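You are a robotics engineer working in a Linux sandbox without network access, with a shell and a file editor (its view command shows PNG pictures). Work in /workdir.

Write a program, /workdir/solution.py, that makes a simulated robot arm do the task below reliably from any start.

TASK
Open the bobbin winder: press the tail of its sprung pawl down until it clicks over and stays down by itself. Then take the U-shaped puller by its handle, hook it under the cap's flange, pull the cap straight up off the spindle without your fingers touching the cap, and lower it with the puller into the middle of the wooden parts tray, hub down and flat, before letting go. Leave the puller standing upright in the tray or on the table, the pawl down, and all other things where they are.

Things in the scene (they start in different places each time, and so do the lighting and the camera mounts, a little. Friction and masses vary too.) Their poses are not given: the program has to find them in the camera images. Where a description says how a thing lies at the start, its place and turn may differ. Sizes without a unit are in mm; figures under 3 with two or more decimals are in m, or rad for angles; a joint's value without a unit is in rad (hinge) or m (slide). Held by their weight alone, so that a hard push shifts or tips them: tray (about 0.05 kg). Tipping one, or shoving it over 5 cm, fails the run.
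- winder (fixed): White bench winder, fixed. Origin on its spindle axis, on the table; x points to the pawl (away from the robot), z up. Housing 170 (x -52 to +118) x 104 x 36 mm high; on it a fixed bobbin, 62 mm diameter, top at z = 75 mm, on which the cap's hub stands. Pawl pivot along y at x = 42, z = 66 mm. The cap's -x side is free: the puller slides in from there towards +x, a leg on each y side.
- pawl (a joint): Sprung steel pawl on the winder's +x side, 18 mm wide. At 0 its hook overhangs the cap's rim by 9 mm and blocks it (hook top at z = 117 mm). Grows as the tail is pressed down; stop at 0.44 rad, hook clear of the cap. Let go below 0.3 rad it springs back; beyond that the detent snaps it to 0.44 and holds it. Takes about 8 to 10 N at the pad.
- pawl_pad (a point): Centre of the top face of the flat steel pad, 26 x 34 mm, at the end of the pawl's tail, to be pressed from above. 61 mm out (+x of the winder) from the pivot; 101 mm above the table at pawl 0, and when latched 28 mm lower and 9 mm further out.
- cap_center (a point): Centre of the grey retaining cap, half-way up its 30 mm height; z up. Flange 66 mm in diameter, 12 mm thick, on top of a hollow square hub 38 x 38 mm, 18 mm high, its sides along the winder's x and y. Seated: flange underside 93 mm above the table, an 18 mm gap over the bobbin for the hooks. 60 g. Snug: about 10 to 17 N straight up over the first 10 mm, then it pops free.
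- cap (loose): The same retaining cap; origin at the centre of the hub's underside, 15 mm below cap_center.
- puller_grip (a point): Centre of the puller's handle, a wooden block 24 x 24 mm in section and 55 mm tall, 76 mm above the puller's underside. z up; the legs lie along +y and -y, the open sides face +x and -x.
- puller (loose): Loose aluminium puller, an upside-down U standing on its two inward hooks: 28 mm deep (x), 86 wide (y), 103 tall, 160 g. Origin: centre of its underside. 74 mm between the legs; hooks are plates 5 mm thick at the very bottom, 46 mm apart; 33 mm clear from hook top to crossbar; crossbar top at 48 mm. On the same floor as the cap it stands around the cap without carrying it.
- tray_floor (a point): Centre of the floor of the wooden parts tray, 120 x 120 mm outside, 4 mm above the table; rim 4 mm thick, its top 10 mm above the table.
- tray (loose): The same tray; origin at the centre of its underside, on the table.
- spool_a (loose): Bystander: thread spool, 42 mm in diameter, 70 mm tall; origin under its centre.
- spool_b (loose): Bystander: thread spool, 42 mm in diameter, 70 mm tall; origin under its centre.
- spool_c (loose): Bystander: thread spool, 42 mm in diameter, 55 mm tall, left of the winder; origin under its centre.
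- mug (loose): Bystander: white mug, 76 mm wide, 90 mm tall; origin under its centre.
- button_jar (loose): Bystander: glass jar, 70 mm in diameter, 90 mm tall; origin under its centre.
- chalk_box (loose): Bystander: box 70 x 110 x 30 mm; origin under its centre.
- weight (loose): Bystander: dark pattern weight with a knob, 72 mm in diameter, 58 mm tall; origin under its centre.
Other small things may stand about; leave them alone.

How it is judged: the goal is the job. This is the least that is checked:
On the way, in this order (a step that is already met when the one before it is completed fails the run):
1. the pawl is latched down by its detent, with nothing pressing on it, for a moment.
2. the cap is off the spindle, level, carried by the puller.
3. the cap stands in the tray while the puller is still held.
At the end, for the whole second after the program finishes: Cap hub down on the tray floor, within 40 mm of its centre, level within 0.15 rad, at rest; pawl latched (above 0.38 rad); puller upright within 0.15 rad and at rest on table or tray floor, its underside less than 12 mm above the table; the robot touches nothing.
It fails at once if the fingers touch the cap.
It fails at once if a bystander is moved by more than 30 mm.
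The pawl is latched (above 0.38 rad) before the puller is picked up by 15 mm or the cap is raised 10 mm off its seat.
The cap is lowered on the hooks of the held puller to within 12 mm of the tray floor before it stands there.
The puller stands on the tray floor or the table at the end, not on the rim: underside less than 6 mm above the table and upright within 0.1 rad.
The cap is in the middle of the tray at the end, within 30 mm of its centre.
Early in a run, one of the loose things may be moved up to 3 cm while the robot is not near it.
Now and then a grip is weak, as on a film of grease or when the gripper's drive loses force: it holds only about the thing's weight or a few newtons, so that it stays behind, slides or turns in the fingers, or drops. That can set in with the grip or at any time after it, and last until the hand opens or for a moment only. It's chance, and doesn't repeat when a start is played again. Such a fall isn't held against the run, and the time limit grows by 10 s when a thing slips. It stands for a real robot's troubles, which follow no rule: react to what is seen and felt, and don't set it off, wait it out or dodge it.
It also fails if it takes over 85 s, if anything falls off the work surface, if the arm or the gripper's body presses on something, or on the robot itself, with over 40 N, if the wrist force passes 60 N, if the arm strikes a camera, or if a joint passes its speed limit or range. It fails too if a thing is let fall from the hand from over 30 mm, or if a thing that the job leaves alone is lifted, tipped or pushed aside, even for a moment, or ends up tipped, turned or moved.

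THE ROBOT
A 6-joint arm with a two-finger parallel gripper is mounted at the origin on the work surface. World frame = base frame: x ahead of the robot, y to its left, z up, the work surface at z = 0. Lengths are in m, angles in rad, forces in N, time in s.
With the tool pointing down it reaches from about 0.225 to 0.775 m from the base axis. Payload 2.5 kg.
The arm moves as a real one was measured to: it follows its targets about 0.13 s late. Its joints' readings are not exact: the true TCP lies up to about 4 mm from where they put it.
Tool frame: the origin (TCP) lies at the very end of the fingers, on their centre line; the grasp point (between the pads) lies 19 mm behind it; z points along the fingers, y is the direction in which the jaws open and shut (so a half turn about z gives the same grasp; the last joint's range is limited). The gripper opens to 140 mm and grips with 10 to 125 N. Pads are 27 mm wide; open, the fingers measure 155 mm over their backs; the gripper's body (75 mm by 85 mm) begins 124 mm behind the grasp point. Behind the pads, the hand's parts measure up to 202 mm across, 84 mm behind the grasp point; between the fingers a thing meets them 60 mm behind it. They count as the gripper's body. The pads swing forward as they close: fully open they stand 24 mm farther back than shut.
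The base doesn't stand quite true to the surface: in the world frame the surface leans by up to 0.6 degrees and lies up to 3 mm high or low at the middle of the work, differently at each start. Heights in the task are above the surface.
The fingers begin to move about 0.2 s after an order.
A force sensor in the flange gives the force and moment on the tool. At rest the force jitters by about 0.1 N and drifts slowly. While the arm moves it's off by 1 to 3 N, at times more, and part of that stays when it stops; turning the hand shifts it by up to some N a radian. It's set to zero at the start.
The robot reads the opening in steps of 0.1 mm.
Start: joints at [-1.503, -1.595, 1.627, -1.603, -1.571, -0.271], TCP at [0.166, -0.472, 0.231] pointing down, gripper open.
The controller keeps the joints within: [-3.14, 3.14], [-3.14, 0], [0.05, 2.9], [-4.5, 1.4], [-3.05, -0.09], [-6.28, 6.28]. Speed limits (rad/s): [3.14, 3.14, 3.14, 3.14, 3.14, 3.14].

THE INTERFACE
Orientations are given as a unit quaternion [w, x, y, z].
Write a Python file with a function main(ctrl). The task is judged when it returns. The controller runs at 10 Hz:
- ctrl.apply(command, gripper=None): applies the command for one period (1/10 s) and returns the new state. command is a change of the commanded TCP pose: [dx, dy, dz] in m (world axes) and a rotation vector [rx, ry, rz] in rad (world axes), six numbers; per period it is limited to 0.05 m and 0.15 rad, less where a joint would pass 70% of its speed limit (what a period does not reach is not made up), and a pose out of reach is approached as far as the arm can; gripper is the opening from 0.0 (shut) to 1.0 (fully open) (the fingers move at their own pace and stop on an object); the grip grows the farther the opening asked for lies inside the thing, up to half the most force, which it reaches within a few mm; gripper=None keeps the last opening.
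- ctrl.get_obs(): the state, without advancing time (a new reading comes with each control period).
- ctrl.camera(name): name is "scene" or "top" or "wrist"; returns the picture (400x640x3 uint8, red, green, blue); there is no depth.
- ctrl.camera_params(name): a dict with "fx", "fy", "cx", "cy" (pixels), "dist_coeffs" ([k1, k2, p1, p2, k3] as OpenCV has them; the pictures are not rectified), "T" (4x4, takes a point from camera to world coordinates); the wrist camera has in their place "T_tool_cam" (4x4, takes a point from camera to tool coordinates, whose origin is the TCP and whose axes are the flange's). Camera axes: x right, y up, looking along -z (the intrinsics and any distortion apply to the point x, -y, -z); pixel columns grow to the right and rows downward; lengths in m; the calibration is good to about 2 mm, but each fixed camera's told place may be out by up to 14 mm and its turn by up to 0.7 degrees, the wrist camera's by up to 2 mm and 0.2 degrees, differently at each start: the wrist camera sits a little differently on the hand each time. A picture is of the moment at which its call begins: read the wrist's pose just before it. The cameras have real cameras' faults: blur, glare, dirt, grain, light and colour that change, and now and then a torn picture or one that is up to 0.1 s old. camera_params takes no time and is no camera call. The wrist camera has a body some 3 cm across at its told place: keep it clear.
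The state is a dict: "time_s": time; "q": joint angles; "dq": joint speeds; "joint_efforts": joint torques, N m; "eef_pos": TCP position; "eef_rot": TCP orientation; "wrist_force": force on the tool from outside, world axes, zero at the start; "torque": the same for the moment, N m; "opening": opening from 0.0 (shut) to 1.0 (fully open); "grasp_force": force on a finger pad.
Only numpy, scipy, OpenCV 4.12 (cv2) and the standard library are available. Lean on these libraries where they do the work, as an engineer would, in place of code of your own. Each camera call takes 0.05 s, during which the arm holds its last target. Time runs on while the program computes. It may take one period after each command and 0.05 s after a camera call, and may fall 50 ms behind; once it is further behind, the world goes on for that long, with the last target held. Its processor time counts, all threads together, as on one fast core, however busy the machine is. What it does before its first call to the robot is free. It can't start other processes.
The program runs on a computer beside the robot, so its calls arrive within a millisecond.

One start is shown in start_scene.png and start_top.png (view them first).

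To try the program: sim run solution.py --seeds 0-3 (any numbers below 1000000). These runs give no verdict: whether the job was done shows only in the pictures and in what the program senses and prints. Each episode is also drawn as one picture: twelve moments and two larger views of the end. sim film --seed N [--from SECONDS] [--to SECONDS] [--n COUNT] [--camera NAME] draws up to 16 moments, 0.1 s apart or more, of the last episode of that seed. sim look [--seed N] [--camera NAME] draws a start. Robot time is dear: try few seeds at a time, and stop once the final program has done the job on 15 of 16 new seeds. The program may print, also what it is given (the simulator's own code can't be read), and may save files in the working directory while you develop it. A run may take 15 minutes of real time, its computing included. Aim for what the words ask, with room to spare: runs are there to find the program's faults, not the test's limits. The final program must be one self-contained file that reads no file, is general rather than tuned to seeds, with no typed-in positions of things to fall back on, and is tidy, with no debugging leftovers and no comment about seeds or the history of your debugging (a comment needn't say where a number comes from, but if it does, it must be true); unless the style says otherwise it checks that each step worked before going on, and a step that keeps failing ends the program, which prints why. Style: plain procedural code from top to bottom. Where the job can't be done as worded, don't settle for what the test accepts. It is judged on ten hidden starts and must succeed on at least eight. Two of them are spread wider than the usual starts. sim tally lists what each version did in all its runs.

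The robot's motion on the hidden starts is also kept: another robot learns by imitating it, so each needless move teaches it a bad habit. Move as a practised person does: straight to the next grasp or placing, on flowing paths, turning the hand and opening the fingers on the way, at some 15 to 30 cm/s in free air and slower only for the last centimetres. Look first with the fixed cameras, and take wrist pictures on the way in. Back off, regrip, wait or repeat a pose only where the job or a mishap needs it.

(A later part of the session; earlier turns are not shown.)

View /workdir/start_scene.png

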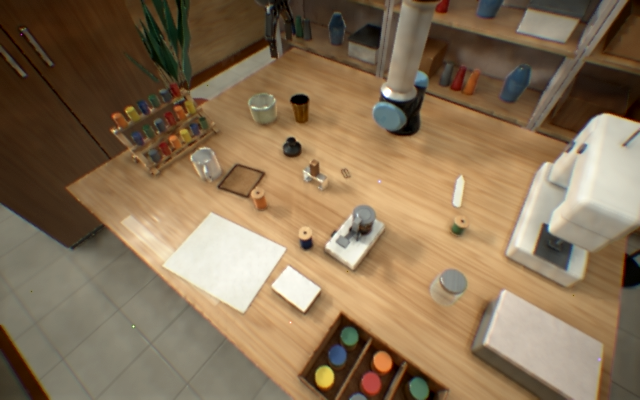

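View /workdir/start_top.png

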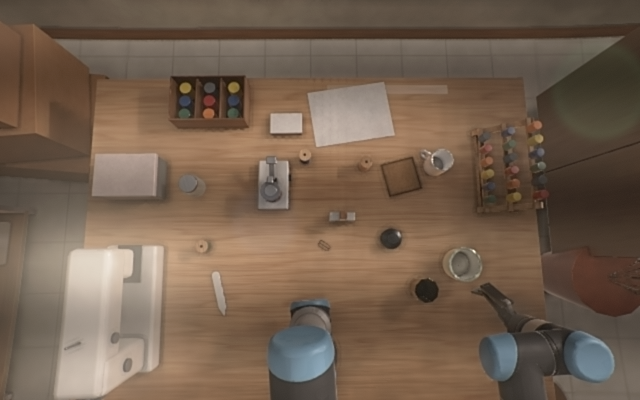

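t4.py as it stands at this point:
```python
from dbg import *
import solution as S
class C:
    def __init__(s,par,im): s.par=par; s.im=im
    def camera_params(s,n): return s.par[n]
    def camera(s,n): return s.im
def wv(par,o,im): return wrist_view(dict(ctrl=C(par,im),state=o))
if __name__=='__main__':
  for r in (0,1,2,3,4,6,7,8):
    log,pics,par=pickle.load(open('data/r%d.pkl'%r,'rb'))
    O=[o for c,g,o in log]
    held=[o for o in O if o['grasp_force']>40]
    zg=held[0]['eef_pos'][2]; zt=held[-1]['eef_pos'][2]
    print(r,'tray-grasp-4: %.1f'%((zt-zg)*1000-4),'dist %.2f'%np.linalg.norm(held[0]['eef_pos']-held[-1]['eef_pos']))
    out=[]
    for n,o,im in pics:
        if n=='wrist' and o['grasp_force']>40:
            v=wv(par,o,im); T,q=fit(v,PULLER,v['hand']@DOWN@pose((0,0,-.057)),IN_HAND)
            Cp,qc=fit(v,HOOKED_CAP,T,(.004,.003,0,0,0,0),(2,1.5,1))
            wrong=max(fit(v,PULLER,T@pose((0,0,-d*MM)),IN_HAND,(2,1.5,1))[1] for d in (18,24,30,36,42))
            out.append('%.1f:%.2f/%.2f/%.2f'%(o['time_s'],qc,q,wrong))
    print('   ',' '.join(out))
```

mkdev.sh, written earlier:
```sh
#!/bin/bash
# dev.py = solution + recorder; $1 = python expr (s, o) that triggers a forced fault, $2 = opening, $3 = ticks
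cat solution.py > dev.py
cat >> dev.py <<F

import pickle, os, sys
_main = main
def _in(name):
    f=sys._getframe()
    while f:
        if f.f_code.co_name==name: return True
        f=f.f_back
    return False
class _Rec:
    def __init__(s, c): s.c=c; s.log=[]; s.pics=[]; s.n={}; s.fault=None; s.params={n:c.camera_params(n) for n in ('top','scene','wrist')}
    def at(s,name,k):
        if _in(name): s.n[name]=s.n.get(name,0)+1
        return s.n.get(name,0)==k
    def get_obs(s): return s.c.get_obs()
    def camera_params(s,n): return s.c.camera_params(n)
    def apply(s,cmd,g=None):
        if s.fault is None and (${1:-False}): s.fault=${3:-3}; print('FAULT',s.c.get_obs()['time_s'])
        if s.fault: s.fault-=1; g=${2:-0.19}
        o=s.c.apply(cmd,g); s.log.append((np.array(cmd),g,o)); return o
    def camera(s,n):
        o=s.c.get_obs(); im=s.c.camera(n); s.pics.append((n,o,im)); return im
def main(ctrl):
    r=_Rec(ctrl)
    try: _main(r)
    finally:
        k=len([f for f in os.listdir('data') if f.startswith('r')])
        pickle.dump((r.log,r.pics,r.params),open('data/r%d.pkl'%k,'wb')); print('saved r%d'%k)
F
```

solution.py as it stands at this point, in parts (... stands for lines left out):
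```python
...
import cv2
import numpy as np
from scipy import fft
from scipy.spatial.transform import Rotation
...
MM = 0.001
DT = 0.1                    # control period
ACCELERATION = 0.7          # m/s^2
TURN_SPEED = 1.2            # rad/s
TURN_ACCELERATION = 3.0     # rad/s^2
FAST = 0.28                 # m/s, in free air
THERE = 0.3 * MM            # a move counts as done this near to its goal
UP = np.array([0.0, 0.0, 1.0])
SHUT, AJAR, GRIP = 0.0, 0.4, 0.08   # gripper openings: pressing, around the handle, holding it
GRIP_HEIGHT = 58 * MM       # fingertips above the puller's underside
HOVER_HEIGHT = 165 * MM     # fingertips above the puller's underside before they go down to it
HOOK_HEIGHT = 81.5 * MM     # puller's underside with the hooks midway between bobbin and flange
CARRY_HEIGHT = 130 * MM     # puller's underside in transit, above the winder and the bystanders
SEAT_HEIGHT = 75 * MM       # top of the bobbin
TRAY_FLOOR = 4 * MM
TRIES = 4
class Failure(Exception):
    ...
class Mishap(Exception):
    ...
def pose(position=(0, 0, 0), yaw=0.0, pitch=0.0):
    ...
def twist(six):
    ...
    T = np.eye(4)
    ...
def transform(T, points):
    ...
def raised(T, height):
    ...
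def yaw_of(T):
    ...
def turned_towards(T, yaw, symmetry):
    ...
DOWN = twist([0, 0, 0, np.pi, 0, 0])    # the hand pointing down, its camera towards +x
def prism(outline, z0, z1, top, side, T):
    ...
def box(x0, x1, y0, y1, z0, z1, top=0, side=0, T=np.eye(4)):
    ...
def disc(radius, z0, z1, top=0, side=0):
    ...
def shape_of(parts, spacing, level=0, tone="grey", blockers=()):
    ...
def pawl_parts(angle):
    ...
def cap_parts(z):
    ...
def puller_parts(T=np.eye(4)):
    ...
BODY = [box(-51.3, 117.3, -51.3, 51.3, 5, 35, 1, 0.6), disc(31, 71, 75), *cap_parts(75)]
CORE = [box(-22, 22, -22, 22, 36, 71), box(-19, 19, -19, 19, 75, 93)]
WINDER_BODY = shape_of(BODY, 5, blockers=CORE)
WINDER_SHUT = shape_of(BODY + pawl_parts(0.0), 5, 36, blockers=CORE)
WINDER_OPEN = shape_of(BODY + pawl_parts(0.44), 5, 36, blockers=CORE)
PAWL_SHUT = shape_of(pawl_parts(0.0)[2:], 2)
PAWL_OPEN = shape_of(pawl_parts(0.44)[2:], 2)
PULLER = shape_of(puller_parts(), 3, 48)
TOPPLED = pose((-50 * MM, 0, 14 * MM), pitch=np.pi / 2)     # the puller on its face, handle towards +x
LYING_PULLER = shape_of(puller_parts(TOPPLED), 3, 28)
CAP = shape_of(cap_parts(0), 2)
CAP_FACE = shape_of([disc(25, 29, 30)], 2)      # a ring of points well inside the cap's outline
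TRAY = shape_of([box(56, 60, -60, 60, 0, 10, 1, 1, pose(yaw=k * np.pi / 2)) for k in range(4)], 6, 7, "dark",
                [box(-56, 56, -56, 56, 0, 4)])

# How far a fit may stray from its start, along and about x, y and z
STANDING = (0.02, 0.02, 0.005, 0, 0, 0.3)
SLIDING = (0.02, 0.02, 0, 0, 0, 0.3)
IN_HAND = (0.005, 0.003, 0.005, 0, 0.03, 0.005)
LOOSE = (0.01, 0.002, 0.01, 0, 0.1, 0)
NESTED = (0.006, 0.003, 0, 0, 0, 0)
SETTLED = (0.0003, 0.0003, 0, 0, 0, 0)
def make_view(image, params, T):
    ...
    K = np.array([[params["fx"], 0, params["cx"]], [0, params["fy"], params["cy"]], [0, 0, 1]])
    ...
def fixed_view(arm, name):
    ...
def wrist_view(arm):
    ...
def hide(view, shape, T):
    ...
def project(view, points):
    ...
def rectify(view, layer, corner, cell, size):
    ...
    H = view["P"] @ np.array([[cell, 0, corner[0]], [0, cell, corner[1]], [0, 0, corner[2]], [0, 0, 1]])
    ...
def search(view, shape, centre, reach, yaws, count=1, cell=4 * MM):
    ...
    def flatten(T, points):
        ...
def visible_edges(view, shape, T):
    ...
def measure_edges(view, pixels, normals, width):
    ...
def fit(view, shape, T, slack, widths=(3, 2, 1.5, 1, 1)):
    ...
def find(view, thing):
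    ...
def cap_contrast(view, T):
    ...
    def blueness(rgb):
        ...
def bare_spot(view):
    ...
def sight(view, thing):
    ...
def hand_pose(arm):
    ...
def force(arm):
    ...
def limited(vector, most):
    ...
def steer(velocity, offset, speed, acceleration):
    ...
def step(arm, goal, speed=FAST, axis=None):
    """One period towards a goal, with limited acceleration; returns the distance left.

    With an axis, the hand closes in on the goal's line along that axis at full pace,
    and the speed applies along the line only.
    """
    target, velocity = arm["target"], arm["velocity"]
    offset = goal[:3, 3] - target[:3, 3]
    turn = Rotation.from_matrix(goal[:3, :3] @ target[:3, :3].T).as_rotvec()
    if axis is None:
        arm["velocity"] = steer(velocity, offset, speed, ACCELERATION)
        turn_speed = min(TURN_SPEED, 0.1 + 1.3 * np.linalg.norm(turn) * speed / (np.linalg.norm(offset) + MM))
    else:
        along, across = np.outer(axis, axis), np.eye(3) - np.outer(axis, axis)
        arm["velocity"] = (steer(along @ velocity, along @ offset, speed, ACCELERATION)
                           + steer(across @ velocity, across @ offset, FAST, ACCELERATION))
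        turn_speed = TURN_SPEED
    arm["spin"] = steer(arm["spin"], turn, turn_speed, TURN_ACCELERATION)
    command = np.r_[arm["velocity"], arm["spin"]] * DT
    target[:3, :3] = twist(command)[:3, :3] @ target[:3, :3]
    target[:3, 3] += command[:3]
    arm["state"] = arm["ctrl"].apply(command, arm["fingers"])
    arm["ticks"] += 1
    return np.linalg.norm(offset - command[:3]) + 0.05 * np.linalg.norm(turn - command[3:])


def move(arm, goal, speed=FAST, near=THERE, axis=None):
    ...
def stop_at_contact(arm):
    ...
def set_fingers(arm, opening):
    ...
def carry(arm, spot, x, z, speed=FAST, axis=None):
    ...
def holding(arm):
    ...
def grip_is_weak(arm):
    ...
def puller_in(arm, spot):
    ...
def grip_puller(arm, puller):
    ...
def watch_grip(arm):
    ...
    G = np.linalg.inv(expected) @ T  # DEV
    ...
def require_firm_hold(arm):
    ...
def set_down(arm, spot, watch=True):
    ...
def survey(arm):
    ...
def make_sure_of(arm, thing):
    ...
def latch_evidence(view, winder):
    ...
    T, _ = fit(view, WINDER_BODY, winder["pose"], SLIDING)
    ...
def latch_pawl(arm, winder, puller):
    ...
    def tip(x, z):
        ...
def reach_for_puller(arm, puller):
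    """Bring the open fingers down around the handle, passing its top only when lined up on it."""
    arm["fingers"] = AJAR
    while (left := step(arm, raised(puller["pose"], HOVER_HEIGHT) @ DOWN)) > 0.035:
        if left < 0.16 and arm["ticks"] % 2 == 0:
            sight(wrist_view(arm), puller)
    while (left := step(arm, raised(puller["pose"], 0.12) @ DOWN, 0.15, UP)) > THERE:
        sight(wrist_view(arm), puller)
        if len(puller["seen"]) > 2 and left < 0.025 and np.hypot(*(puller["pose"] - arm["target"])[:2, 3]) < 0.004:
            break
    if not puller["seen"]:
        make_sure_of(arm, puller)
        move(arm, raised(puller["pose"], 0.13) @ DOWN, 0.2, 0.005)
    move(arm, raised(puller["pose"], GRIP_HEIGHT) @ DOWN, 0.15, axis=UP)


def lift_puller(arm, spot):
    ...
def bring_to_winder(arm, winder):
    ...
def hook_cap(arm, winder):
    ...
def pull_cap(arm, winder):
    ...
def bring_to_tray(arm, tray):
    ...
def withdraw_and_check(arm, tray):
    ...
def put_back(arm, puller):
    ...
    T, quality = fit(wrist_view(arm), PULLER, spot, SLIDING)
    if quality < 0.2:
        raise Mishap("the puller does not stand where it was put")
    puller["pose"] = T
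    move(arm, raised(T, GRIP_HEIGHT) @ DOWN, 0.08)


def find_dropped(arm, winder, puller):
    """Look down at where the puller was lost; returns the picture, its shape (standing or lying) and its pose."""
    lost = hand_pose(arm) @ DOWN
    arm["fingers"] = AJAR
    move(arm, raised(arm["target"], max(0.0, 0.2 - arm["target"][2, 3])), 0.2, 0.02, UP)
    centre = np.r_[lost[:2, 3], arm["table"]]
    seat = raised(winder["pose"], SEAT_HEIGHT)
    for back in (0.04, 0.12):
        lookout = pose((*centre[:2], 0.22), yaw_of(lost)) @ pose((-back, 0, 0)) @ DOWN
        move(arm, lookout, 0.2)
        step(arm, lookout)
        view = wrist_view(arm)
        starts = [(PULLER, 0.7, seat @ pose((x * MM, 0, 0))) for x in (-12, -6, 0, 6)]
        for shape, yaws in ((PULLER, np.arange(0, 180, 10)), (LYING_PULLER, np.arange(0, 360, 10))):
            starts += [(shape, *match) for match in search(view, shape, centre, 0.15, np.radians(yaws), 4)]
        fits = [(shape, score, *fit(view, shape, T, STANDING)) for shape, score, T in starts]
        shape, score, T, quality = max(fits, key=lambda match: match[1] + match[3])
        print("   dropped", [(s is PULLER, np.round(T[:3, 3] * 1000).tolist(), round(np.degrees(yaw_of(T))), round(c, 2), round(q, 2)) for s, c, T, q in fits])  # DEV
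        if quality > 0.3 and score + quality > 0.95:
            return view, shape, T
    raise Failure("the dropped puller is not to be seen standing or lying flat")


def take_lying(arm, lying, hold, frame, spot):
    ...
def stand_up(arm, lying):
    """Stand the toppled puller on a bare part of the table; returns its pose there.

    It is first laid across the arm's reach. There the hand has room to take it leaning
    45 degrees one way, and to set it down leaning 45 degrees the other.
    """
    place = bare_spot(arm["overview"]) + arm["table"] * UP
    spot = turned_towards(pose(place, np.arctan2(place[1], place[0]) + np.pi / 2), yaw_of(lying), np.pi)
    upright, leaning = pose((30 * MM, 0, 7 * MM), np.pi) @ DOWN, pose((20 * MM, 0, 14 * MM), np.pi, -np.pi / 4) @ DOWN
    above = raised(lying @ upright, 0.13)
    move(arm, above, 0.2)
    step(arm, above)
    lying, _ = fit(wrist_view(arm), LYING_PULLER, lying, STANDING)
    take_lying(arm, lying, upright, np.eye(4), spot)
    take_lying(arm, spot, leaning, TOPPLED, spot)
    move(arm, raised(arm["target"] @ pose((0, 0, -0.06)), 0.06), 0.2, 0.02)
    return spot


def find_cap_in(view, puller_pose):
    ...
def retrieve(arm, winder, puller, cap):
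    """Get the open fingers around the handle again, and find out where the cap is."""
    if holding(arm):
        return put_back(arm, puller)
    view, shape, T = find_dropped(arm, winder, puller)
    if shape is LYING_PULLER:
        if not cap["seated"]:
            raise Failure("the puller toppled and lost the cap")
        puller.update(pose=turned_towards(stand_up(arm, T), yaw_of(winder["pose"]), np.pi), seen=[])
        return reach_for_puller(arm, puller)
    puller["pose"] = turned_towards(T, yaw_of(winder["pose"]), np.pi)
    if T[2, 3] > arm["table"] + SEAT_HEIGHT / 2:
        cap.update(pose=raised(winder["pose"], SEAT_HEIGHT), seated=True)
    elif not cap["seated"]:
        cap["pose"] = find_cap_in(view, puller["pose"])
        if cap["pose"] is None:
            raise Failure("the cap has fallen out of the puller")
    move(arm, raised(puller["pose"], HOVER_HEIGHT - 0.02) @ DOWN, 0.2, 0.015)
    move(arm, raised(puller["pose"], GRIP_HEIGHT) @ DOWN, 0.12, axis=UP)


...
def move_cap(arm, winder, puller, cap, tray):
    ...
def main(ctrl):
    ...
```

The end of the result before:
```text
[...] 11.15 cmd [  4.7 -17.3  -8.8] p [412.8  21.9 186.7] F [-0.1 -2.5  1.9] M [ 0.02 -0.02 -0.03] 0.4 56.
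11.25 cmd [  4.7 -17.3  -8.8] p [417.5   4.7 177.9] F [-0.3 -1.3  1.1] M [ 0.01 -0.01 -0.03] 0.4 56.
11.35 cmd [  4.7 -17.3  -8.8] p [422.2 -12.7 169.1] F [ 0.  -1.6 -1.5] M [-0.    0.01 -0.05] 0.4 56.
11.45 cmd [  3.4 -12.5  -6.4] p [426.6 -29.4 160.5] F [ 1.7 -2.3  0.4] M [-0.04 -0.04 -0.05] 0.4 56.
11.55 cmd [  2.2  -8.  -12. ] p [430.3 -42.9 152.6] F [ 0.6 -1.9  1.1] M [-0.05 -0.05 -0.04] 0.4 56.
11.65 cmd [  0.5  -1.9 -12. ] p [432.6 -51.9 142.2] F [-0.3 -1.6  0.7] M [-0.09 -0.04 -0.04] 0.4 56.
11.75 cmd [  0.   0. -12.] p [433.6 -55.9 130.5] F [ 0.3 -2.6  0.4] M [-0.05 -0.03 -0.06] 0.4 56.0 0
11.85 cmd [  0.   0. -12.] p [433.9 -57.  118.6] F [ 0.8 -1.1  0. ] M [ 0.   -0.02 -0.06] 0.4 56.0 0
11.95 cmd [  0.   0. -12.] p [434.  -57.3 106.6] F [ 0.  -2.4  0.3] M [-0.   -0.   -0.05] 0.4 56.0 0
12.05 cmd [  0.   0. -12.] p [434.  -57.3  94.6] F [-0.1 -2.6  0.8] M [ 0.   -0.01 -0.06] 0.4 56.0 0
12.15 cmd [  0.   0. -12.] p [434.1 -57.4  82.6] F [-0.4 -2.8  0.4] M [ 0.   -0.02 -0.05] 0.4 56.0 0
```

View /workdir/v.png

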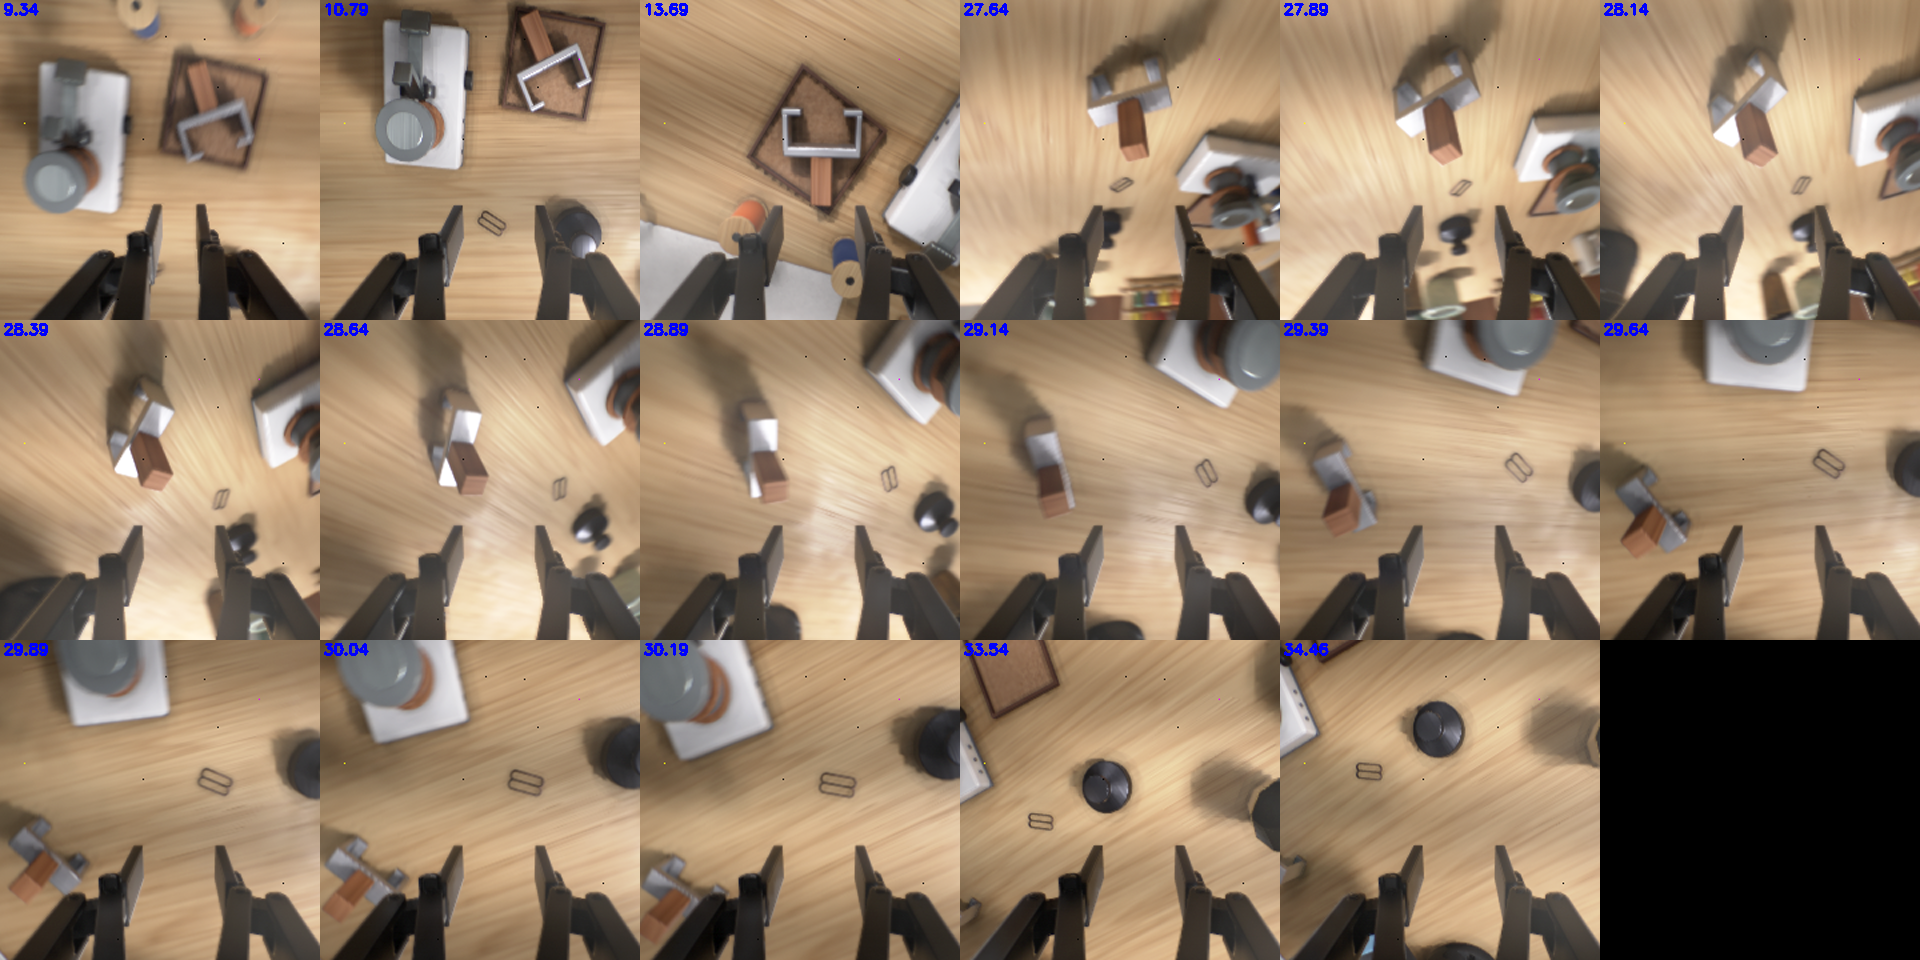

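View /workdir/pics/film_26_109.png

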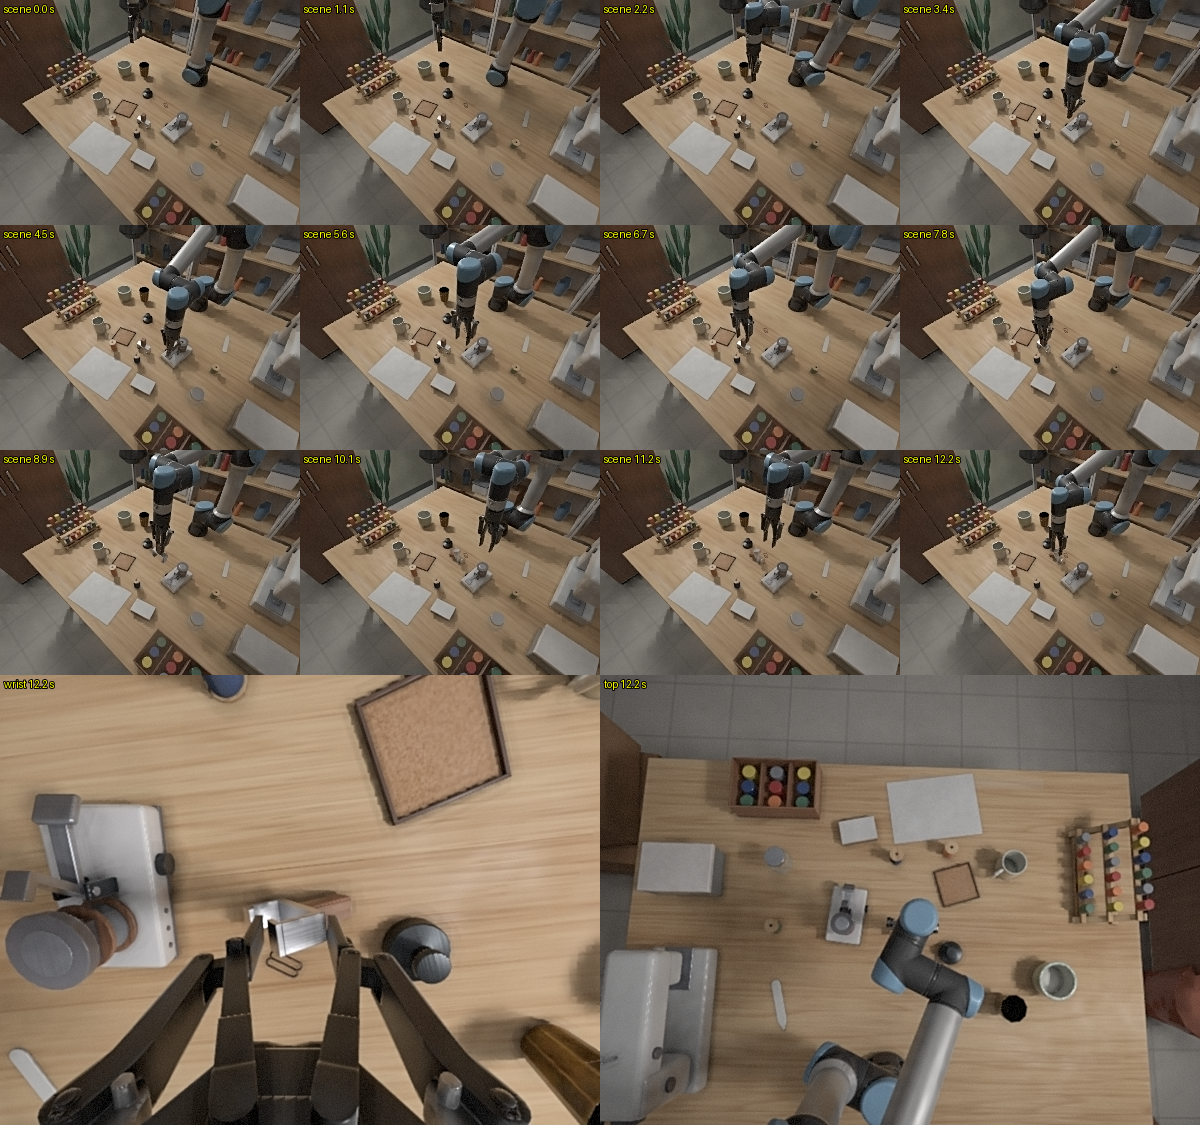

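```bash
cd /workdir; cat > t7.py <<'E'
from t4 import *
for r in range(9,23):
    log,pics,par=pickle.load(open('data/r%d.pkl'%r,'rb'))
    P=[(o,im) for n,o,im in pics if n=='wrist' and o['time_s']>9 and abs(o['eef_pos'][2]-.22)<.002 and o['opening']>.35]
    if not P: continue
    o,im=P[0]; v=wv(par,o,im); c=transform(v['hand'],[.04,0,0]); c[2]=0
    st=[]
    for shape, yaws in ((PULLER, np.arange(0, 180, 10)), (LYING_PULLER, np.arange(0, 360, 10))):
        st += [(shape, *m) for m in search(v, shape, c, 0.15, np.radians(yaws), 4)]
    f=sorted([(s is PULLER,round(sc,2),round(fit(v,s,T,STANDING)[1],2)) for s,sc,T in st],key=lambda m:-m[1]-m[2])
    print(r,f[:3])
E
python3 t7.py
```

```text
9 [(False, 0.84, 0.55), (False, 0.59, 0.36), (True, 0.43, 0.31)]
10 [(False, 0.64, 0.57), (False, 0.53, 0.38), (False, 0.64, 0.2)]
11 [(True, 0.79, 0.62), (True, 0.66, 0.25), (True, 0.64, 0.16)]
12 [(True, 0.84, 0.55), (True, 0.67, 0.24), (True, 0.57, 0.34)]
13 [(True, 0.69, 0.47), (False, 0.52, 0.2), (True, 0.5, 0.18)]
14 [(True, 0.57, 0.69), (True, 0.49, 0.4), (True, 0.52, 0.12)]
15 [(True, 0.69, 0.67), (True, 0.53, 0.33), (True, 0.55, 0.28)]
16 [(True, 0.62, 0.6), (True, 0.55, 0.18), (False, 0.48, 0.18)]
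17 [(True, 0.53, 0.52), (False, 0.53, 0.2), (False, 0.51, 0.19)]
18 [(True, 0.5, 0.47), (True, 0.49, 0.3), (False, 0.55, 0.23)]
20 [(False, 0.79, 0.56), (True, 0.47, 0.22), (False, 0.5, 0.19)]
21 [(True, 0.62, 0.35), (True, 0.58, 0.24), (False, 0.49, 0.28)]
22 [(False, 0.89, 0.82), (False, 0.52, 0.47), (False, 0.55, 0.27)]
```

```bash
cd /workdir; python3 - <<'E'
s=open('solution.py').read()
def rep(a,b):
    global s
    assert s.count(a)==1,a
    s=s.replace(a,b)
rep('''CAP = shape_of(cap_parts(0), 2)
''','''LOADED_PULLER = shape_of(cap_parts(0) + puller_parts(), 3, 48)
CAP = shape_of(cap_parts(0), 2)
''')
rep('''        for shape, yaws in ((PULLER, np.arange(0, 180, 10)), (LYING_PULLER, np.arange(0, 360, 10))):
            starts += [(shape, *match) for match in search(view, shape, centre, 0.15, np.radians(yaws), 4)]
''','''        for shape, tones, turn in ((PULLER, PULLER if cap["seated"] else LOADED_PULLER, 180),
                                   (LYING_PULLER, LYING_PULLER, 360)):
            starts += [(shape, *match) for match in search(view, tones, centre, 0.16, np.radians(range(0, turn, 10)), 4)]
''')
rep("if quality > 0.3 and score + quality > 0.95:","if quality > 0.35 and score + quality > 1.1:")
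rep("(PULLER, 0.7, seat","(PULLER, 0.75, seat")
rep("def find_dropped(arm, winder, puller):","def find_dropped(arm, winder, cap):")
rep("find_dropped(arm, winder, puller)","find_dropped(arm, winder, cap)")
rep("for back in (0.04, 0.12):","for back in (0.06, 0.14, -0.02):")
rep('''    lost = hand_pose(arm) @ DOWN
''','''    lost = hand_pose(arm) @ DOWN @ pose()
''')
rep('''    lost = hand_pose(arm) @ DOWN @ pose()
    arm["fingers"] = AJAR
''','''    lost = hand_pose(arm) @ DOWN
    centre = np.r_[lost[:2, 3] - 0.2 * arm["velocity"][:2], arm["table"]]      # it fell a moment before it was missed
    arm["fingers"] = AJAR
''')
rep('''    centre = np.r_[lost[:2, 3], arm["table"]]
''','')
rep('''    move(arm, raised(arm["target"] @ pose((0, 0, -0.06)), 0.06), 0.2, 0.02)
''','''    move(arm, raised(arm["target"] @ pose((0, 0, -0.04)), 0.06), 0.2, 0.02)
    move(arm, raised(spot @ upright, 0.18), 0.2, 0.01)
''')
rep('''        if len(puller["seen"]) > 2 and left < 0.025 and np.hypot(*(puller["pose"] - arm["target"])[:2, 3]) < 0.004:
''','''        off = np.linalg.inv(puller["pose"]) @ arm["target"] @ DOWN
        if len(puller["seen"]) > 2 and left < 0.025 and np.hypot(*off[:2, 3]) < 0.004 and abs(yaw_of(off)) < 0.1:
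''')
rep('''    arm["ticks"] += 1
''','''    arm["ticks"] += 1
    if np.linalg.norm(target[:3, 3] - arm["state"]["eef_pos"]) > 0.07:
        raise Failure("the arm cannot follow its path")
''')
open('solution.py','w').write(s)
E
sed 's/(PULLER, np.arange(0, 180, 10)),/(LOADED_PULLER, np.arange(0, 180, 10)),/; s/range(9,23)/(13,14,15,17,18,21)/; s/fit(v,s,T/fit(v,PULLER if s is LOADED_PULLER else s,T/; s/s is PULLER/s is LOADED_PULLER/' t7.py > t8.py; python3 t8.py
F='hand \|pull \|find \|pawl 0\|cap 0\|sight [wt]'
./mkdev.sh "s.at('bring_to_winder',3)"; sim run dev.py --seeds 9 > o1.txt;  grep -v "$F" o1.txt;  ./mkdev.sh "s.at('bring_to_winder',6)"; sim run dev.py --seeds 16 > o2.txt;  grep -v "$F" o2.txt
```

```text
13 [(True, 0.82, 0.34), (False, 0.52, 0.2), (False, 0.57, 0.09)]
14 [(True, 0.54, 0.35), (True, 0.4, 0.42), (True, 0.4, 0.32)]
15 [(True, 0.9, 0.67), (False, 0.55, 0.18), (True, 0.39, 0.31)]
17 [(True, 0.69, 0.52), (False, 0.53, 0.2), (True, 0.4, 0.32)]
18 [(True, 0.69, 0.47), (False, 0.55, 0.23), (True, 0.4, 0.32)]
21 [(False, 0.49, 0.28), (False, 0.6, 0.12), (False, 0.53, 0.18)]
seed 9: ran (35.57 s, 0.22 s of it while the program computed)
  peaks (forces smoothed over 0.04 s; joint_speed as a share of its limit): {'wrist_N': 27.51, 'joint_speed': 0.47}
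  printed:
       sight puller [ 5.786e+02 -6.790e+01 -1.000e-01] 44.3 0.4 0.33
       sight puller [ 5.768e+02 -6.660e+01 -3.000e-01] 39.1 0.63 0.32
       sight puller [ 5.772e+02 -6.810e+01 -2.000e-01] 44.8 0.77 0.34
       sight puller [577.2 -68.   -2.2] 43.5 0.84 0.46
       sight puller [577.2 -68.2  -2.2] 43.8 0.83 0.47
       sight puller [577.2 -68.   -3.1] 43.7 0.83 0.46
    FAULT 8.6417
    At 9.3 s the puller left the fingers.
       dropped [(True, [562.0, 91.0, 75.0], 12, 0.75, 0.13), (True, [571.0, 92.0, 75.0], 11, 0.75, 0.13), (True, [572.0, 93.0, 76.0], 13, 0.75, 0.14), (True, [583.0, 86.0, 76.0], 8, 0.75, 0.07), (True, [524.0, 32.0, -1.0], 115, 0.46, 0.26), (True, [546.0, 13.0, -1.0], 173, 0.41, 0.16), (True, [495.0, -34.0, -2.0], 51, 0.4, 0.19), (True, [654.0, -147.0, -1.0], 141, 0.38, 0.1), (False, [480.0, -49.0, -1.0], -129, 0.84, 0.55), (False, [579.0, 34.0, -2.0], -79, 0.52, 0.26), (False, [526.0, 69.0, -1.0], -169, 0.51, 0.23), (False, [543.0, -44.0, -1.0], -42, 0.51, 0.18)]
       touch [0.2 0.2 2. ]
       touch [0.3 0.4 1.1]
       sight puller [357.1 156.8  -1.6] -66.5 0.86 0.42
       sight puller [357.6 156.8  -2.5] -66.5 0.86 0.47
       sight puller [358.  157.2  -3.1] -66.3 0.84 0.49
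       sight puller [356.8 157.6  -1.2] -66.3 0.82 0.57
       sight puller [357.8 158.4  -3.8] -65.3 0.83 0.47
       sight puller [358.3 158.2  -5.7] -66.3 0.82 0.54
       sight puller [357.2 159.6  -5.1] -64.6 0.83 0.56
       sight puller [357.6 159.1  -6.1] -66.4 0.75 0.32
       sight puller [356.7 160.5  -6.7] -63.8 0.78 0.32
       sight puller [356.4 159.9  -7.2] -66.6 0.79 0.29
       sight puller [355.6 160.   -7.6] -66.6 0.81 0.3
       sight puller [354.7 160.7  -7.7] -64.9 0.81 0.23
       sight puller [354.8 159.8  -7.2] -66.4 0.84 0.29
       sight puller [354.4 159.8  -7.4] -66.2 0.84 0.27
       sight puller [354.2 159.6  -7.1] -66.2 0.81 0.25
    At 29.9 s the grip went weak.
       touch [ 0.1  0.2 -0.9]
    Stopped: the arm cannot follow its path.
    saved r23
seed 9 drawn, picture: /workdir/pics/film_27_9.png
1 run
seed 16: ran (42.1 s, 0.25 s of it while the program computed)
  peaks (forces smoothed over 0.04 s; joint_speed as a share of its limit): {'wrist_N': 34.18, 'joint_speed': 0.54}
  printed:
       sight puller [ 5.998e+02 -2.434e+02  3.000e-01] 27.3 0.6 0.48
       sight puller [ 600.3 -244.5   -1.1] 27.7 0.79 0.59
       sight puller [ 600.7 -244.4    0. ] 27.3 0.85 0.55
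       sight puller [ 600.8 -244.2   -1.9] 27.3 0.88 0.67
    FAULT 8.7083
    At 9.4 s the puller left the fingers.
       dropped [(True, [494.0, 57.0, 80.0], -8, 0.75, 0.08), (True, [506.0, 55.0, 80.0], -5, 0.75, 0.15), (True, [507.0, 54.0, 80.0], -3, 0.75, 0.15), (True, [514.0, 54.0, 81.0], 0, 0.75, 0.19), (True, [639.0, -20.0, -0.0], 61, 0.59, 0.12), (True, [639.0, -55.0, -0.0], 119, 0.56, 0.17), (True, [678.0, -9.0, -1.0], 164, 0.49, 0.14), (True, [663.0, -69.0, -0.0], 168, 0.49, 0.13), (False, [587.0, -110.0, 7.0], 24, 0.91, 0.77), (False, [525.0, -82.0, 1.0], 114, 0.57, 0.31), (False, [567.0, -174.0, 0.0], -59, 0.57, 0.21), (False, [357.0, -227.0, -0.0], 151, 0.54, 0.04)]
       touch [0.2 0.5 4.6]
       touch [0.3 0.5 4.9]
       sight puller [3.357e+02 1.810e+02 2.000e-01] -60.9 0.91 0.4
       sight puller [336.7 181.1   0.6] -60.0 0.92 0.43
       sight puller [337.3 181.6   0.7] -60.9 0.89 0.47
       sight puller [337.3 182.1   0.4] -60.5 0.88 0.51
       sight puller [337.8 182.9   0.7] -60.4 0.89 0.51
       sight puller [337.8 183.6   1.1] -60.4 0.89 0.53
       sight puller [3.379e+02 1.846e+02 1.000e-01] -61.0 0.89 0.55
       sight puller [337.7 185.1  -0.5] -61.0 0.9 0.57
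       sight puller [337.  186.   -1.6] -62.8 0.86 0.46
       sight puller [336.2 186.6  -1.5] -62.0 0.87 0.43
       sight puller [334.4 187.6  -1.1] -61.7 0.86 0.39
       sight puller [333.9 187.5  -0.9] -61.3 0.89 0.46
       sight puller [333.7 187.4  -0.5] -61.3 0.88 0.4
       sight puller [333.5 187.4  -0.6] -61.6 0.88 0.4
       sight puller [333.1 187.3  -0.6] -61.3 0.86 0.41
       touch [ 0.6 -0.1  3.6]
       end [-1.2 -2.2  5.9] 0.5 0.51 0.04691865608160629
    Done: the pawl is latched, and the cap and the puller stand in the tray.
    saved r24
seed 16 drawn, picture: /workdir/pics/film_28_16.png
1 run
```

```bash
cd /workdir; python3 - <<'E'
import pickle,numpy as np
np.set_printoptions(suppress=True,linewidth=200)
for r in (23,24):
  log,pics,par=pickle.load(open('data/r%d.pkl'%r,'rb'))
  P=log[0][2]['eef_pos'].copy()
  for i,(c,g,o) in enumerate(log):
    P+=c[:3]
    if o['time_s']>(12 if r==23 else 12) and i%(5 if r==23 else 10)==0: print('%.1f'%o['time_s'],np.round(o['eef_pos']*1000),np.round((P-o['eef_pos'])*1000),np.round(o['q'],2),np.round(o['wrist_force']),round(o['opening']*140),round(o['grasp_force']))
E
grep "hand" o1.txt; sim film --seed 9 --from 12 --to 35 --n 16
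```

View /workdir/pics/film_27_9.png

```text
12.2 [463. -73.  91.] [  1.   1. -10.] [-0.45 -1.6   2.   -1.97 -1.57 -1.34] [-3.  3. -1.] 56 0
12.7 [463. -72.  51.] [  1.   1. -10.] [-0.45 -1.55  2.07 -2.09 -1.57 -1.34] [-3.  3. -0.] 56 0
13.2 [463. -72.  12.] [ 1.  1. -4.] [-0.45 -1.49  2.12 -2.2  -1.57 -1.34] [-4.  1. -1.] 56 0
13.7 [463. -73.   8.] [ 0.  1. -0.] [-0.45 -1.49  2.13 -2.21 -1.57 -1.34] [-5.  3.  4.] 21 63
14.2 [463. -73.  63.] [ 0.  1. 25.] [-0.45 -1.57  2.05 -2.05 -1.57 -1.34] [-4.  2. -4.] 21 62
14.7 [451. -48. 137.] [-9. 21.  3.] [-0.4  -1.67  1.95 -1.84 -1.57 -1.46] [-3.  2. -2.] 21 62
15.2 [409.  40. 138.] [-11.  23.  -1.] [-0.23 -1.79  2.03 -1.82 -1.57 -1.86] [-3.  1. -2.] 21 62
15.7 [371. 119. 135.] [-3.  9. -7.] [-0.04 -1.84  2.08 -1.81 -1.57 -2.01] [-5.  2. -1.] 21 62
16.2 [367. 127.  60.] [  0.   1. -22.] [-0.02 -1.77  2.24 -2.03 -1.57 -2.  ] [-4.  2. -2.] 21 62
16.7 [367. 127.  16.] [ 1.  1. -3.] [-0.02 -1.7   2.31 -2.18 -1.57 -2.  ] [-5.  1. -2.] 21 62
17.2 [367. 127.   9.] [ 1.  1. -2.] [-0.02 -1.69  2.33 -2.21 -1.57 -2.  ] [-4.  0. -0.] 21 62
17.7 [367. 127.   8.] [ 1.  1. -0.] [-0.02 -1.69  2.33 -2.21 -1.57 -2.  ] [-5.  1.  0.] 43 0
18.2 [363. 135.  12.] [0. 2. 1.] [-0.07 -1.7   2.31 -2.15 -1.5  -2.05] [-7.  2. -1.] 56 0
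18.7 [362. 137.  12.] [1. 1. 1.] [-0.4  -1.5   2.18 -1.78 -1.17 -2.48] [-4. -1. -0.] 56 0
19.2 [363. 137.  13.] [ 1.  1. -0.] [-0.48 -1.38  2.12 -1.65 -1.11 -2.62] [-4. -0.  0.] 34 0
19.7 [363. 137.  31.] [ 1.  1. 22.] [-0.48 -1.42  2.1  -1.59 -1.11 -2.62] [-5. -0. -3.] 21 62
20.2 [362. 140. 127.] [-2.  6. 25.] [-0.46 -1.57  1.97 -1.34 -1.11 -2.59] [-2. -0. -2.] 21 62
20.7 [354. 154. 195.] [1. 1. 3.] [-0.17 -1.84  1.92 -1.49 -1.35 -2.17] [-4.  0. -0.] 21 62
21.2 [354. 154. 197.] [2. 2. 2.] [ 0.34 -1.83  1.96 -1.72 -1.89 -1.64] [-5.  1. -3.] 21 62
21.7 [355. 155. 192.] [  1.   1. -14.] [ 0.66 -1.66  1.97 -1.66 -2.3  -1.24] [-6.  1. -1.] 21 62
22.2 [355. 155. 107.] [  1.   1. -16.] [ 0.67 -1.54  2.12 -1.89 -2.32 -1.21] [-6.  1. -3.] 21 62
22.7 [355. 155.  77.] [ 1.  1. -2.] [ 0.67 -1.5   2.16 -1.98 -2.32 -1.21] [-4.  0. -3.] 21 62
23.2 [355. 155.  70.] [ 1.  1. -2.] [ 0.67 -1.48  2.17 -2.   -2.32 -1.21] [-5.  1. -2.] 21 62
23.7 [355. 155.  70.] [ 1.  1. -0.] [ 0.67 -1.48  2.17 -2.   -2.32 -1.21] [-5.  1. -2.] 44 0
24.2 [353. 160.  88.] [-2.  7. 21.] [ 0.69 -1.51  2.14 -1.93 -2.32 -1.19] [-5.  1. -3.] 56 0
24.7 [350. 167. 166.] [  7. -14.  13.] [ 0.66 -1.64  2.   -1.73 -2.25 -1.25] [-5.  2. -2.] 56 0
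25.2 [366. 128. 184.] [-0.  5. -3.] [ 0.14 -1.86  2.   -1.75 -1.75 -1.84] [-4.  1.  1.] 56 0
25.7 [357. 156. 164.] [ 1.  2. -0.] [ 0.02 -1.85  2.01 -1.7  -1.53 -2.29] [-3. -2. -1.] 56 0
26.4 [358. 157. 163.] [ 1.  1. -0.] [ 0.03 -1.84  2.   -1.7  -1.54 -2.89] [-4. -2. -0.] 56 0
27.0 [358. 158. 161.] [ 1.  1. -0.] [ 0.05 -1.83  2.   -1.7  -1.55 -3.46] [-3. -2. -0.] 56 0
27.6 [358. 159. 159.] [ 0.  1. -1.] [ 0.07 -1.83  2.01 -1.72 -1.57 -4.06] [-1. -3. -0.] 56 0
28.3 [356. 160. 137.] [ -0.   1. -14.] [ 0.07 -1.83  2.07 -1.8  -1.57 -4.65] [-1. -0. -1.] 56 0
28.9 [355. 160.  92.] [  0.   1. -19.] [ 0.07 -1.81  2.17 -1.93 -1.57 -5.04] [-2. -2. -1.] 56 0
29.4 [354. 160.  51.] [ 1.  1. -0.] [ 0.07 -1.76  2.25 -2.06 -1.57 -5.06] [ 0. -0. -0.] 56 0
30.0 [354. 160.  56.] [1. 1. 2.] [ 0.07 -1.77  2.25 -2.05 -1.57 -5.06] [ 0.  1. -2.] 24 11
30.5 [354. 160.  53.] [ 1.  1. -2.] [ 0.07 -1.76  2.25 -2.06 -1.57 -5.06] [-0. -0.  1.] 24 12
31.0 [355. 160.  50.] [ 0.  1. -0.] [ 0.07 -1.76  2.26 -2.07 -1.57 -5.06] [1. 0. 4.] 24 4
31.5 [354. 160.  50.] [-0.  1.  2.] [ 0.07 -1.76  2.26 -2.07 -1.57 -5.06] [-1.  0. -1.] 56 0
32.0 [353. 160.  53.] [ 1.  1. -0.] [ 0.07 -1.77  2.25 -2.06 -1.57 -5.08] [-0. -0.  1.] 23 61
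32.6 [354. 160. 115.] [ 0.  1. 31.] [ 0.07 -1.83  2.13 -1.87 -1.57 -5.08] [-2.  1. -2.] 23 61
33.2 [397. 132. 195.] [ 26. -16.   2.] [-0.   -1.79  1.89 -1.67 -1.57 -5.42] [ 0. -0. -1.] 23 61
33.7 [483.  77. 183.] [11. -4. -9.] [-0.12 -1.61  1.77 -1.73 -1.57 -6.13] [-1.  1.  0.] 23 61
34.3 [502. 150. 134.] [  8. -74.  -2.] [ 0.08 -1.49  1.77 -1.85 -1.64 -6.28] [-0.  2. -3.] 23 61
12.2 [612. -98. 145.] [ 3.  1. -1.] [-0.38 -1.28  1.49 -1.78 -1.57  0.74] [-1. -1. -1.] 56 0
13.2 [615. -98. 144.] [ 1.  1. -0.] [-0.38 -1.27  1.48 -1.78 -1.57  1.94] [-3. -0.  0.] 56 0
14.2 [619. -97. 115.] [  1.   1. -10.] [-0.37 -1.25  1.53 -1.85 -1.57  2.36] [-3.  3.  0.] 56 0
15.2 [619. -97.  35.] [  1.   1. -10.] [-0.37 -1.18  1.65 -2.04 -1.57  2.36] [-4.  2.  1.] 56 0
16.2 [618. -97.  34.] [ 1.  1. 23.] [-0.37 -1.18  1.65 -2.04 -1.57  2.36] [-4.  2. -2.] 21 67
17.2 [557. -40. 146.] [-18.  18.  -1.] [-0.31 -1.42  1.67 -1.81 -1.57  2.89] [-3.  4. -1.] 21 67
18.2 [411.  96. 139.] [-18.  18.  -1.] [-0.09 -1.76  2.01 -1.82 -1.57  3.97] [-1.  4. -2.] 21 67
19.2 [349. 154.  61.] [  0.   1. -21.] [ 0.06 -1.8   2.25 -2.03 -1.57  4.27] [-1.  4. -2.] 21 67
20.2 [350. 154.  11.] [-0.  1. -0.] [ 0.06 -1.72  2.34 -2.2  -1.57  4.27] [-7.  5. 32.] 21 70
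21.2 [343. 162.  13.] [2. 1. 1.] [-0.14 -1.68  2.29 -2.02 -1.36  4.06] [-2.  6.  2.] 56 0
22.2 [345. 162.  14.] [ 1.  1. -0.] [-0.41 -1.4   2.13 -1.64 -1.12  3.65] [-2.  6.  6.] 21 63
23.2 [339. 173. 166.] [-2.  5. 21.] [-0.32 -1.7   1.94 -1.33 -1.16  3.8 ] [-0.  5.  1.] 21 63
24.2 [334. 179. 198.] [2. 2. 1.] [ 0.61 -1.77  1.98 -1.7  -2.12  4.85] [ 0.  5. -2.] 21 63
25.2 [335. 180.  88.] [ 1.  1. -7.] [ 0.76 -1.53  2.16 -1.94 -2.32  5.08] [-0.  4. -3.] 21 63
26.2 [335. 180.  75.] [ 1.  1. -0.] [ 0.76 -1.51  2.18 -1.99 -2.32  5.08] [ 1.  4. -2.] 44 0
27.2 [329. 192. 170.] [  8. -13.  13.] [ 0.74 -1.66  2.01 -1.71 -2.25  5.04] [-2.  6. -2.] 56 0
28.3 [336. 181. 165.] [1. 1. 0.] [ 0.09 -1.87  2.02 -1.69 -1.53  3.97] [-2.  6.  1.] 56 0
29.6 [338. 183. 166.] [ 1.  1. -0.] [ 0.12 -1.85  2.   -1.68 -1.55  2.8 ] [-4.  1. -1.] 56 0
30.8 [336. 187. 143.] [ -1.   2. -14.] [ 0.15 -1.85  2.07 -1.77 -1.57  1.63] [-2. -0.  2.] 56 0
31.9 [333. 187.  58.] [ 1.  1. -0.] [ 0.15 -1.79  2.26 -2.04 -1.57  1.22] [ 0. -1.  1.] 56 0
33.0 [337. 183. 165.] [ 7. -9. 21.] [ 0.14 -1.88  2.03 -1.72 -1.57  1.18] [-1.  1. -1.] 23 61
34.1 [426.  63. 156.] [  1.   0. -13.] [-0.17 -1.75  1.96 -1.78 -1.57 -0.04] [ 3.  2. -3.] 23 61
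35.3 [482.  57. 139.] [ 8. -0. -0.] [-0.16 -1.6   1.87 -1.84 -1.57 -0.06] [ 2.  2. -1.] 23 61
36.3 [505.  54. 156.] [1. 1. 4.] [-0.16 -1.55  1.78 -1.8  -1.57 -0.06] [ 3.  1. -7.] 23 61
37.5 [546. -43. 203.] [ 10. -24.  -4.] [-0.33 -1.47  1.58 -1.67 -1.57 -0.23] [ 3.  3. -3.] 23 61
38.6 [ 577. -119.   77.] [ 1.  1. -6.] [-0.43 -1.3   1.7  -1.97 -1.57 -0.33] [ 2.  2. -2.] 23 61
39.6 [ 578. -120.   63.] [ 0.  1. -0.] [-0.43 -1.29  1.72 -2.01 -1.57 -0.33] [2. 1. 1.] 23 62
40.6 [ 578. -120.  138.] [0. 1. 4.] [-0.43 -1.35  1.59 -1.82 -1.57 -0.33] [ 4.  1. -0.] 56 0
       hand 7.8417 [-0.3 -0.5  0.9] [-0.  -0.4 -0. ] 0.43 61.227439641952515
       hand 8.3917 [ 0.3 -0.1 -0. ] [-0.  -0.7 -0. ] 0.48 60.96233367919922
       hand 8.8417 [ 0.4 -0.3  0.5] [-0.  -0.9  0. ] 0.56 60.96509099006653
       hand 29.7167 [ 0.7 -0.8  1.7] [-0.  -0.3  0. ] 0.32 60.761518478393555
       hand 32.0167 [ 1.  -0.8  0.7] [-0.  -0.5 -0. ] 0.34 60.68411350250244
       hand 32.5667 [0.1 0.1 1. ] [-0.  -0.2 -0. ] 0.36 60.792657136917114
       hand 32.8167 [0.4 0.1 1.5] [-0.  -0.3 -0. ] 0.39 60.831120014190674
       hand 33.2667 [ 1.2 -0.6  4.9] [ 0.  -0.4 -0. ] 0.53 60.854068994522095
       hand 34.1167 [ 0.2 -0.   1.1] [-0.  -0.1 -0. ] 0.53 60.8541476726532
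picture: /workdir/pics/part_1_9.png
```

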